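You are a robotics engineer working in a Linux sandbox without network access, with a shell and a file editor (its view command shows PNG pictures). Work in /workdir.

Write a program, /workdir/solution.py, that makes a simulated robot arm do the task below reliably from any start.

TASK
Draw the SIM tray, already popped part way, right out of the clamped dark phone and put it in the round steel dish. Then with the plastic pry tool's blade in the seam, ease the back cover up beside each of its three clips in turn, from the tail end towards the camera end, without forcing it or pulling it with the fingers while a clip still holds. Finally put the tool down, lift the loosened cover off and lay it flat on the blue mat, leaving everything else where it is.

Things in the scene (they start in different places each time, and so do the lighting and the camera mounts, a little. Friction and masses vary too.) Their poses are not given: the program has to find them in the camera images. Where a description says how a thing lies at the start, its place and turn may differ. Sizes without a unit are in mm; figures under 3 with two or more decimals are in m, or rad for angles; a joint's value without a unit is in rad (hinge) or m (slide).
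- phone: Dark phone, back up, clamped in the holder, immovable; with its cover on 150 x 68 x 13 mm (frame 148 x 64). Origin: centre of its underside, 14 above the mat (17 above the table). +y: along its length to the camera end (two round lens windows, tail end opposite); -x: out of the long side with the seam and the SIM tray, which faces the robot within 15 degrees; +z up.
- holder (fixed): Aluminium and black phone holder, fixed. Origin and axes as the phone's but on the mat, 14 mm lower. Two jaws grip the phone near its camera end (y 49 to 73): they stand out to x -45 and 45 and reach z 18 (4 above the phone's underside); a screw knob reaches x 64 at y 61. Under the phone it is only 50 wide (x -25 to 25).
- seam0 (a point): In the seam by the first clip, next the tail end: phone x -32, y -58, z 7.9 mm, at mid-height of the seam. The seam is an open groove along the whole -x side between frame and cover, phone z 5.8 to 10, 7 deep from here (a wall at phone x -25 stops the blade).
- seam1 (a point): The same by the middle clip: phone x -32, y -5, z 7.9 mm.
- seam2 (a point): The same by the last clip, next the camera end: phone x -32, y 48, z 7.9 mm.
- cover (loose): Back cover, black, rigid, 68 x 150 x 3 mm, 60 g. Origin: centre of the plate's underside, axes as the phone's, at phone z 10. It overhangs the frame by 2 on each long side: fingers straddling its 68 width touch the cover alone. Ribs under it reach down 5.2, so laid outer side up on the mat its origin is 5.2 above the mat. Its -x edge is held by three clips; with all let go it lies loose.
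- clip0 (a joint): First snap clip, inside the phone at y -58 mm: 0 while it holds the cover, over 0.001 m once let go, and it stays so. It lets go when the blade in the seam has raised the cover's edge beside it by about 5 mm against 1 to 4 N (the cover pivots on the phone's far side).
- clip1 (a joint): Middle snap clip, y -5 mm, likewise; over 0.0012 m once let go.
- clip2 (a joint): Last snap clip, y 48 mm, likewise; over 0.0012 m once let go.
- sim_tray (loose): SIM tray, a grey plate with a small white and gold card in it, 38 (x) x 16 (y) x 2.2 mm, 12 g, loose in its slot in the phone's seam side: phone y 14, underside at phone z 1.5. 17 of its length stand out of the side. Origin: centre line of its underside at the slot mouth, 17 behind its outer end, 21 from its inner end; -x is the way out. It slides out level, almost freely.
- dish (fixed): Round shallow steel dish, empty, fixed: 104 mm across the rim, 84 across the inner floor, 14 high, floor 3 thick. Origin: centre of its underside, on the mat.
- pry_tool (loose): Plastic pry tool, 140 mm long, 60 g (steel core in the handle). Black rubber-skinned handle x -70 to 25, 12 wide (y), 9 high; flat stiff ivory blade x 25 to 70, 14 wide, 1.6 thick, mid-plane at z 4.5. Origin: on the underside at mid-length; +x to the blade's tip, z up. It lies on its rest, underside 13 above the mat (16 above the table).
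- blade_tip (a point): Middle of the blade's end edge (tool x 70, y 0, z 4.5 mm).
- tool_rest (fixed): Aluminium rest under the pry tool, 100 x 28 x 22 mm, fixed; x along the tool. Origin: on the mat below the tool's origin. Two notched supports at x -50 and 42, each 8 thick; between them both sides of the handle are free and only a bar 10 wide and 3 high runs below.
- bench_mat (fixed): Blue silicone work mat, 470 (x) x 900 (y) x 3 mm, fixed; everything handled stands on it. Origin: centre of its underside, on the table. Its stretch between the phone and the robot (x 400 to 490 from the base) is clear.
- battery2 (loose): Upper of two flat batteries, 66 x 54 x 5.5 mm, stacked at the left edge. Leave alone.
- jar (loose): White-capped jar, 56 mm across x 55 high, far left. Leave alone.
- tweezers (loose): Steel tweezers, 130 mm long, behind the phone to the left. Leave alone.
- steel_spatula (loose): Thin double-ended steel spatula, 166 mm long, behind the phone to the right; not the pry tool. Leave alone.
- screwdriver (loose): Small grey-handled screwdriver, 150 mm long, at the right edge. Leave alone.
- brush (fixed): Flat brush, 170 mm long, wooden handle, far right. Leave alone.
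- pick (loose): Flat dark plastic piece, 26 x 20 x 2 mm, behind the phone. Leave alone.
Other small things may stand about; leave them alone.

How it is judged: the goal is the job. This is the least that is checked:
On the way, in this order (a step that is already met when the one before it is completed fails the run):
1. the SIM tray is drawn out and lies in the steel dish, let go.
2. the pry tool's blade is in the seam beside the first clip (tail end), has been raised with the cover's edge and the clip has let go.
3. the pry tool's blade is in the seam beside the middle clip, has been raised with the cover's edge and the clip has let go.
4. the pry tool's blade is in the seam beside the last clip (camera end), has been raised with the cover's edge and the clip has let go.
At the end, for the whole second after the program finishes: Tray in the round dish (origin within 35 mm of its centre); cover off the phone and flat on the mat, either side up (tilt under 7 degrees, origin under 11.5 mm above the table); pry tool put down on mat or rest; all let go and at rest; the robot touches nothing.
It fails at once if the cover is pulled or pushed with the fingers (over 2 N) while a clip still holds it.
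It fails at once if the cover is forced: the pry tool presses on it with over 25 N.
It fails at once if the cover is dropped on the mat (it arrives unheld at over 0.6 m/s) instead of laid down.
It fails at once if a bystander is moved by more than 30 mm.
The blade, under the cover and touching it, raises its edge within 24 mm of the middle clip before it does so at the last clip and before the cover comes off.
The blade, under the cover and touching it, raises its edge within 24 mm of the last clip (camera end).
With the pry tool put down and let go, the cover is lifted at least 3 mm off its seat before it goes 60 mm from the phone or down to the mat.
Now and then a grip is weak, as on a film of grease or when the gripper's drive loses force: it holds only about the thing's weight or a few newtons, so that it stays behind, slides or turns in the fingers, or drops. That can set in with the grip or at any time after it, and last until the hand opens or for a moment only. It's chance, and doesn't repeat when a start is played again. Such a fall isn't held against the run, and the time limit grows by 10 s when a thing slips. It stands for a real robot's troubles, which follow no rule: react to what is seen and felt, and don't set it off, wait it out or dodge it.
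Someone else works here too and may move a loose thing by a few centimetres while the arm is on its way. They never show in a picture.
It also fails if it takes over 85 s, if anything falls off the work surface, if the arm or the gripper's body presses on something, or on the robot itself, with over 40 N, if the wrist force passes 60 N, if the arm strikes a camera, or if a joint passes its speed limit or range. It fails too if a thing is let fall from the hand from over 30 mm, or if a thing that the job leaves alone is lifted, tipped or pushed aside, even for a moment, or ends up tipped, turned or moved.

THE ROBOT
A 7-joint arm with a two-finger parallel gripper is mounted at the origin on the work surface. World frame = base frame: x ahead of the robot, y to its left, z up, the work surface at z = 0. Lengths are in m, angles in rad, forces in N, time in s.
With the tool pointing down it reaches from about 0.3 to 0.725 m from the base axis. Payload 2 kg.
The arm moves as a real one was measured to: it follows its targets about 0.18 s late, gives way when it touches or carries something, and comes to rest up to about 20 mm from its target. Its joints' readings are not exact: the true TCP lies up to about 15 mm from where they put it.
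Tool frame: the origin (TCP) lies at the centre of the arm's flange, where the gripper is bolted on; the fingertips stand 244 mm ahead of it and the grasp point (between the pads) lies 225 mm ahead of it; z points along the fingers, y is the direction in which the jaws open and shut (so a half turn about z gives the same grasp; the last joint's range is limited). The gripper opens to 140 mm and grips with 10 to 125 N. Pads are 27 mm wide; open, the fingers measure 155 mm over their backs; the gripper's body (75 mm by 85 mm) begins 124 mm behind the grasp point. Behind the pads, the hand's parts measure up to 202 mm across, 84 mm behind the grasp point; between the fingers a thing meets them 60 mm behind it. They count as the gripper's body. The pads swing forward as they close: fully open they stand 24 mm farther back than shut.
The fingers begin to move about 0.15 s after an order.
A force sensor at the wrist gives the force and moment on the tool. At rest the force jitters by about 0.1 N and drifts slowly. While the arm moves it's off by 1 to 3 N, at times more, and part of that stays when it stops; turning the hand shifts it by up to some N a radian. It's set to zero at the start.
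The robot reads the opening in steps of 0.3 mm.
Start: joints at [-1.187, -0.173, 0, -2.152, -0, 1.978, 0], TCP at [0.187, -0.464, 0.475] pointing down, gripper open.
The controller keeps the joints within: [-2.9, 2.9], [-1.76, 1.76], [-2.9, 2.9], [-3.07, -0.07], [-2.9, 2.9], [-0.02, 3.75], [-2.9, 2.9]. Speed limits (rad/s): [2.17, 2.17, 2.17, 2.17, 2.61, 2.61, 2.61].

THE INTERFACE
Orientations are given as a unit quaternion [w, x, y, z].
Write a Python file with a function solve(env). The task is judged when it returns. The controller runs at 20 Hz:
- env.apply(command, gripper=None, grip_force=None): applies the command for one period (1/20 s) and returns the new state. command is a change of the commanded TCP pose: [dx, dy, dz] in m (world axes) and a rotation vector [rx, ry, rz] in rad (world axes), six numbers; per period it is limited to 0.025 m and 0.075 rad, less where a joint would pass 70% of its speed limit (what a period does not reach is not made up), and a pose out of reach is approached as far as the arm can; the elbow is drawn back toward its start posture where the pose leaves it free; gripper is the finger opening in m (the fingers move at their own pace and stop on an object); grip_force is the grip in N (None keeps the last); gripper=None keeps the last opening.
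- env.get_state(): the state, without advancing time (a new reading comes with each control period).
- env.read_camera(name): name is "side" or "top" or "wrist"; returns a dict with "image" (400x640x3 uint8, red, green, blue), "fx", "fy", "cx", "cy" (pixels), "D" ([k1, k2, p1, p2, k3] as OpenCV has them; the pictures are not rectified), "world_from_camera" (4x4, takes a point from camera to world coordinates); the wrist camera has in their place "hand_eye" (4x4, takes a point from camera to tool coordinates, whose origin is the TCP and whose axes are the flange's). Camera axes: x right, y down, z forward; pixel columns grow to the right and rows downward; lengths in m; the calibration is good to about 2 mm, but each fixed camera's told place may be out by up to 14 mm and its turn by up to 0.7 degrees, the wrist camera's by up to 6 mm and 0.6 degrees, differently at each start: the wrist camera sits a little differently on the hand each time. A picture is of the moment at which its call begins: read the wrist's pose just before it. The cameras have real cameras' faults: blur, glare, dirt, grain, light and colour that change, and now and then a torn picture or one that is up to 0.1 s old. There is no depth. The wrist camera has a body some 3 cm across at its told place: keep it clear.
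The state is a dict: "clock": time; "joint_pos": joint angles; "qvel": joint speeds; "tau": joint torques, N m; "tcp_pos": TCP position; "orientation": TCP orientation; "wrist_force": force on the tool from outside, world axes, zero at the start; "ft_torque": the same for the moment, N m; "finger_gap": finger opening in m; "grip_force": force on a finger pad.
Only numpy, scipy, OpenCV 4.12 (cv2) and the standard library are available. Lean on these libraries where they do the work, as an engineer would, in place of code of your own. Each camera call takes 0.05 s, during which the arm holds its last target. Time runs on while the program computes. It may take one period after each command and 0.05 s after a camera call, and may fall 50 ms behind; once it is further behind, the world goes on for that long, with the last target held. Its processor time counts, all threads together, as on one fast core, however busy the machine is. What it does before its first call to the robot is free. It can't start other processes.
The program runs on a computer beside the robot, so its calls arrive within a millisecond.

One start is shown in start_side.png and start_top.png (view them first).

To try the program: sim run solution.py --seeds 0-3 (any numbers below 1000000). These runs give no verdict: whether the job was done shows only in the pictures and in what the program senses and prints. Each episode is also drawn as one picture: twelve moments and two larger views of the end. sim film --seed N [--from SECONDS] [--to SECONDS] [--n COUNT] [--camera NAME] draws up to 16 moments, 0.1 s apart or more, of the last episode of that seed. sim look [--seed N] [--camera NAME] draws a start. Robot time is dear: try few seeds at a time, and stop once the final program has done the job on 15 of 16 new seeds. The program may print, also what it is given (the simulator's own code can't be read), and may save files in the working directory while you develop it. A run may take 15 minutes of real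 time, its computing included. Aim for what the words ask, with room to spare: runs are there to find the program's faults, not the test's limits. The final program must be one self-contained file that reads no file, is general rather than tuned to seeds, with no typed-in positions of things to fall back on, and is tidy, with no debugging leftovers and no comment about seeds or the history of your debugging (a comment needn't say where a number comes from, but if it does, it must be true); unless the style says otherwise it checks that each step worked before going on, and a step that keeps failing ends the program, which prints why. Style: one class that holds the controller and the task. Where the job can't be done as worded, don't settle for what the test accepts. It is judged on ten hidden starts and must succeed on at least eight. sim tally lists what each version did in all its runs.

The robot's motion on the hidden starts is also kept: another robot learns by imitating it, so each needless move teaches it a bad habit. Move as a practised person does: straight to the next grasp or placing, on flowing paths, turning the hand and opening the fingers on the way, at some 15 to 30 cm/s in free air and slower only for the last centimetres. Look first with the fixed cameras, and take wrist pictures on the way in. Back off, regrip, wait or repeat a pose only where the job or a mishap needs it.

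View /workdir/start_side.png

View /workdir/start_top.png

```bash
cd /workdir; ls -la; sim --help; nproc; python3 -c "import cv2,scipy,numpy;print(cv2.__version__,scipy.__version__,numpy.__version__)"; python3 -c "import matplotlib"
```

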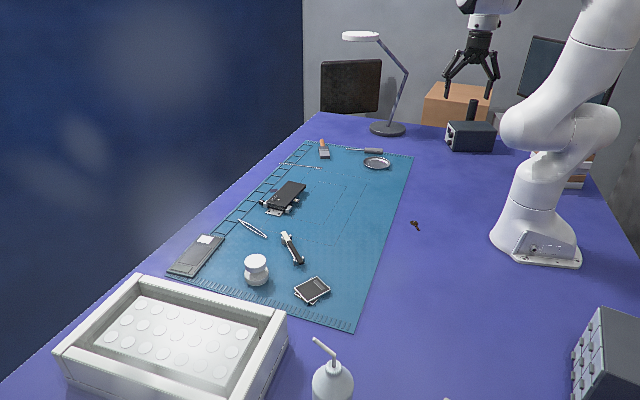

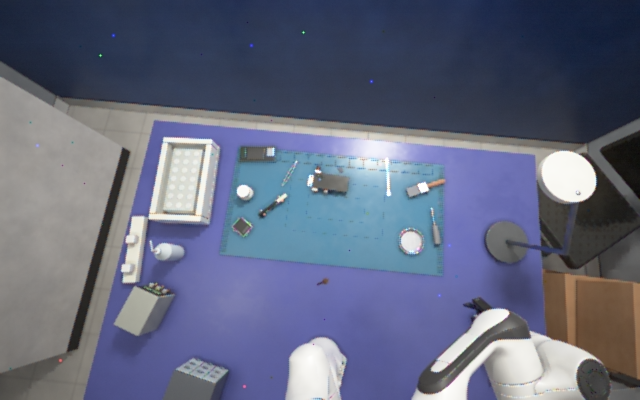

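```text
total 672
drwxr-xr-x  3 agent agent   4096 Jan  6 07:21 .
drwxr-xr-x 23 root  root    4096 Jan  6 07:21 ..
drwxr-xr-x  2 agent agent   4096 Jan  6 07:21 pics
-rw-r--r--  1 agent agent 397381 Jan  1  1970 start_side.png
-rw-r--r--  1 agent agent 272578 Jan  1  1970 start_top.png
usage: sim [-h] {run,look,film,tally} ...

positional arguments:
  {run,look,film,tally}

options:
  -h, --help            show this help message and exit
4
4.12.0 1.16.1 2.3.5
Traceback (most recent call last):
  File "<string>", line 1, in <module>
    import matplotlib
ModuleNotFoundError: No module named 'matplotlib'
```

```bash
cd /workdir; for c in run look film tally; do sim $c --help; done; ls pics; sim tally
```

```text
usage: sim run [-h] [--seeds SEEDS] [--film] program

positional arguments:
  program

options:
  -h, --help     show this help message and exit
  --seeds SEEDS
  --film
usage: sim look [-h] [--seed SEED] [--camera CAMERA]

options:
  -h, --help       show this help message and exit
  --seed SEED
  --camera CAMERA
usage: sim film [-h] [--seed SEED] [--from START] [--to STOP] [--n N]
                [--camera CAMERA]

options:
  -h, --help       show this help message and exit
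  --seed SEED
  --from START
  --to STOP
  --n N
  --camera CAMERA
usage: sim tally [-h] [program]

positional arguments:
  program

options:
  -h, --help  show this help message and exit
no runs yet
```

```bash
cd /workdir; sim look --seed 1 --camera wrist; sim look --seed 1 --camera top; sim look --seed 1; ls pics
mkdir -p d; cat > probe0.py <<'E'
import numpy as np, cv2, pickle, time
def solve(env):
    np.set_printoptions(precision=4,suppress=True)
    s=env.get_state(); print(s)
    out={'s':s}
    for n in ['top','side','wrist']:
        c=env.read_camera(n); out[n]=c
        print(n,{k:v for k,v in c.items() if k!='image'})
    pickle.dump(out,open('d/p0_%d.pkl'%int(time.time()*1000),'wb'))
E
sim run probe0.py --seeds 0
```

```text
picture: /workdir/pics/look_1.png
picture: /workdir/pics/look_2.png
picture: /workdir/pics/look_3.png
look_1.png
look_2.png
look_3.png
seed 0: ran (1.45 s)
  peaks (forces smoothed over 0.04 s; joint_speed as a share of its limit): {'wrist_N': 0.04, 'joint_speed': 0.0}
  printed:
    {'clock': 0.0, 'joint_pos': array([-1.187 , -0.1737,  0.    , -2.1554,  0.    ,  1.9784,  0.    ]), 'qvel': array([-0.0029, -0.0009, -0.0025, -0.0002,  0.0012,  0.0045,  0.0006]), 'tau': array([ -0.0077, -25.8166,  -0.2064,  24.4078,   0.6562,   2.7093,
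             0.0179]), 'tcp_pos': array([ 0.1869, -0.4629,  0.4735]), 'orientation': array([-0.0009,  0.829 , -0.5593, -0.0014]), 'wrist_force': array([0., 0., 0.]), 'ft_torque': array([-0.0016, -0.001 , -0.0024]), 'grip_force': 0.0, 'finger_gap': 0.14005800000000002}
    top {'fx': 289.35, 'fy': 289.35, 'cx': 334.2444444444444, 'cy': 202.59444444444443, 'D': array([0., 0., 0., 0., 0.]), 'world_from_camera': array([[-0.0307, -0.9768,  0.212 ,  0.3522],
           [-0.9995,  0.0306, -0.0037, -0.0145],
           [-0.0029, -0.212 , -0.9773,  1.1681],
           [ 0.    ,  0.    ,  0.    ,  1.    ]])}
    side {'fx': 366.73, 'fy': 366.79, 'cx': 320.78, 'cy': 191.74, 'D': array([-0.0328,  0.0366, -0.0002,  0.    , -0.0126]), 'world_from_camera': array([[-0.9415, -0.1784,  0.2858,  0.2616],
           [-0.3362,  0.4447, -0.8302,  0.9444],
           [ 0.021 , -0.8777, -0.4787,  0.5894],
           [ 0.    ,  0.    ,  0.    ,  1.    ]])}
    wrist {'fx': 350.02222222222224, 'fy': 348.9222222222222, 'cx': 319.5, 'cy': 199.5, 'D': array([-0.0592,  0.055 ,  0.    ,  0.    ,  0.    ]), 'hand_eye': array([[-0.0004,  0.9731,  0.2306, -0.0781],
           [-1.    , -0.0001, -0.001 , -0.0201],
           [-0.001 , -0.2306,  0.9731,  0.0212],
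           [ 0.    ,  0.    ,  0.    ,  1.    ]])}
1 run
```

View /workdir/pics/look_1.png

View /workdir/pics/look_2.png

View /workdir/pics/look_3.png

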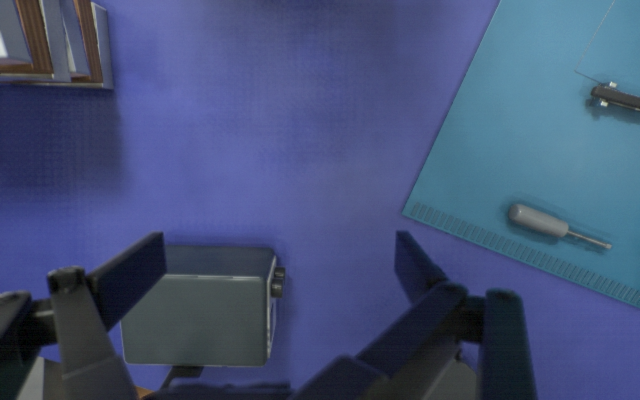

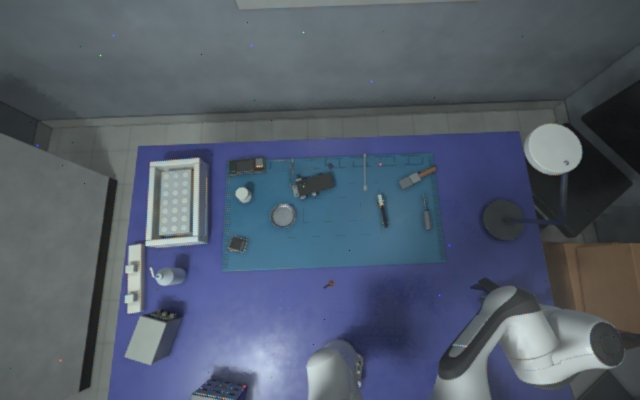

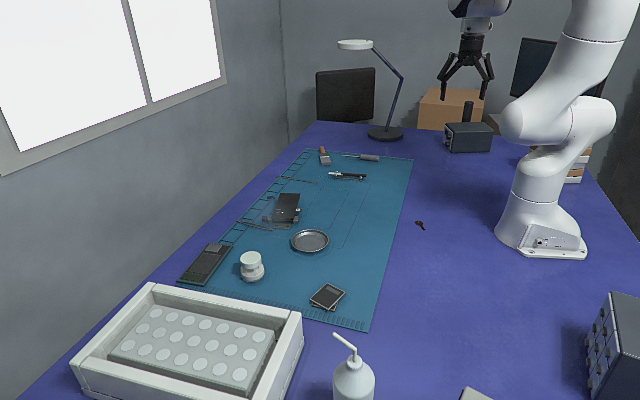

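```bash
cd /workdir; for s in 2 3 4 5 6 7 8 9 10 11 12 13; do sim look --seed $s --camera top; done >/dev/null; ls pics; python3 -c "
import cv2,numpy as np
ims=[cv2.resize(cv2.imread('pics/look_%d.png'%i)[125:295,200:470],None,fx=2,fy=2,interpolation=cv2.INTER_CUBIC) for i in range(4,16)]
cv2.imwrite('m.png',np.vstack([np.hstack(ims[i:i+3]) for i in range(0,12,3)]))"
```

View /workdir/m.png

```text
look_1.png
look_10.png
look_11.png
look_12.png
look_13.png
look_14.png
look_15.png
look_2.png
look_3.png
look_4.png
look_5.png
look_6.png
look_7.png
look_8.png
look_9.png
```

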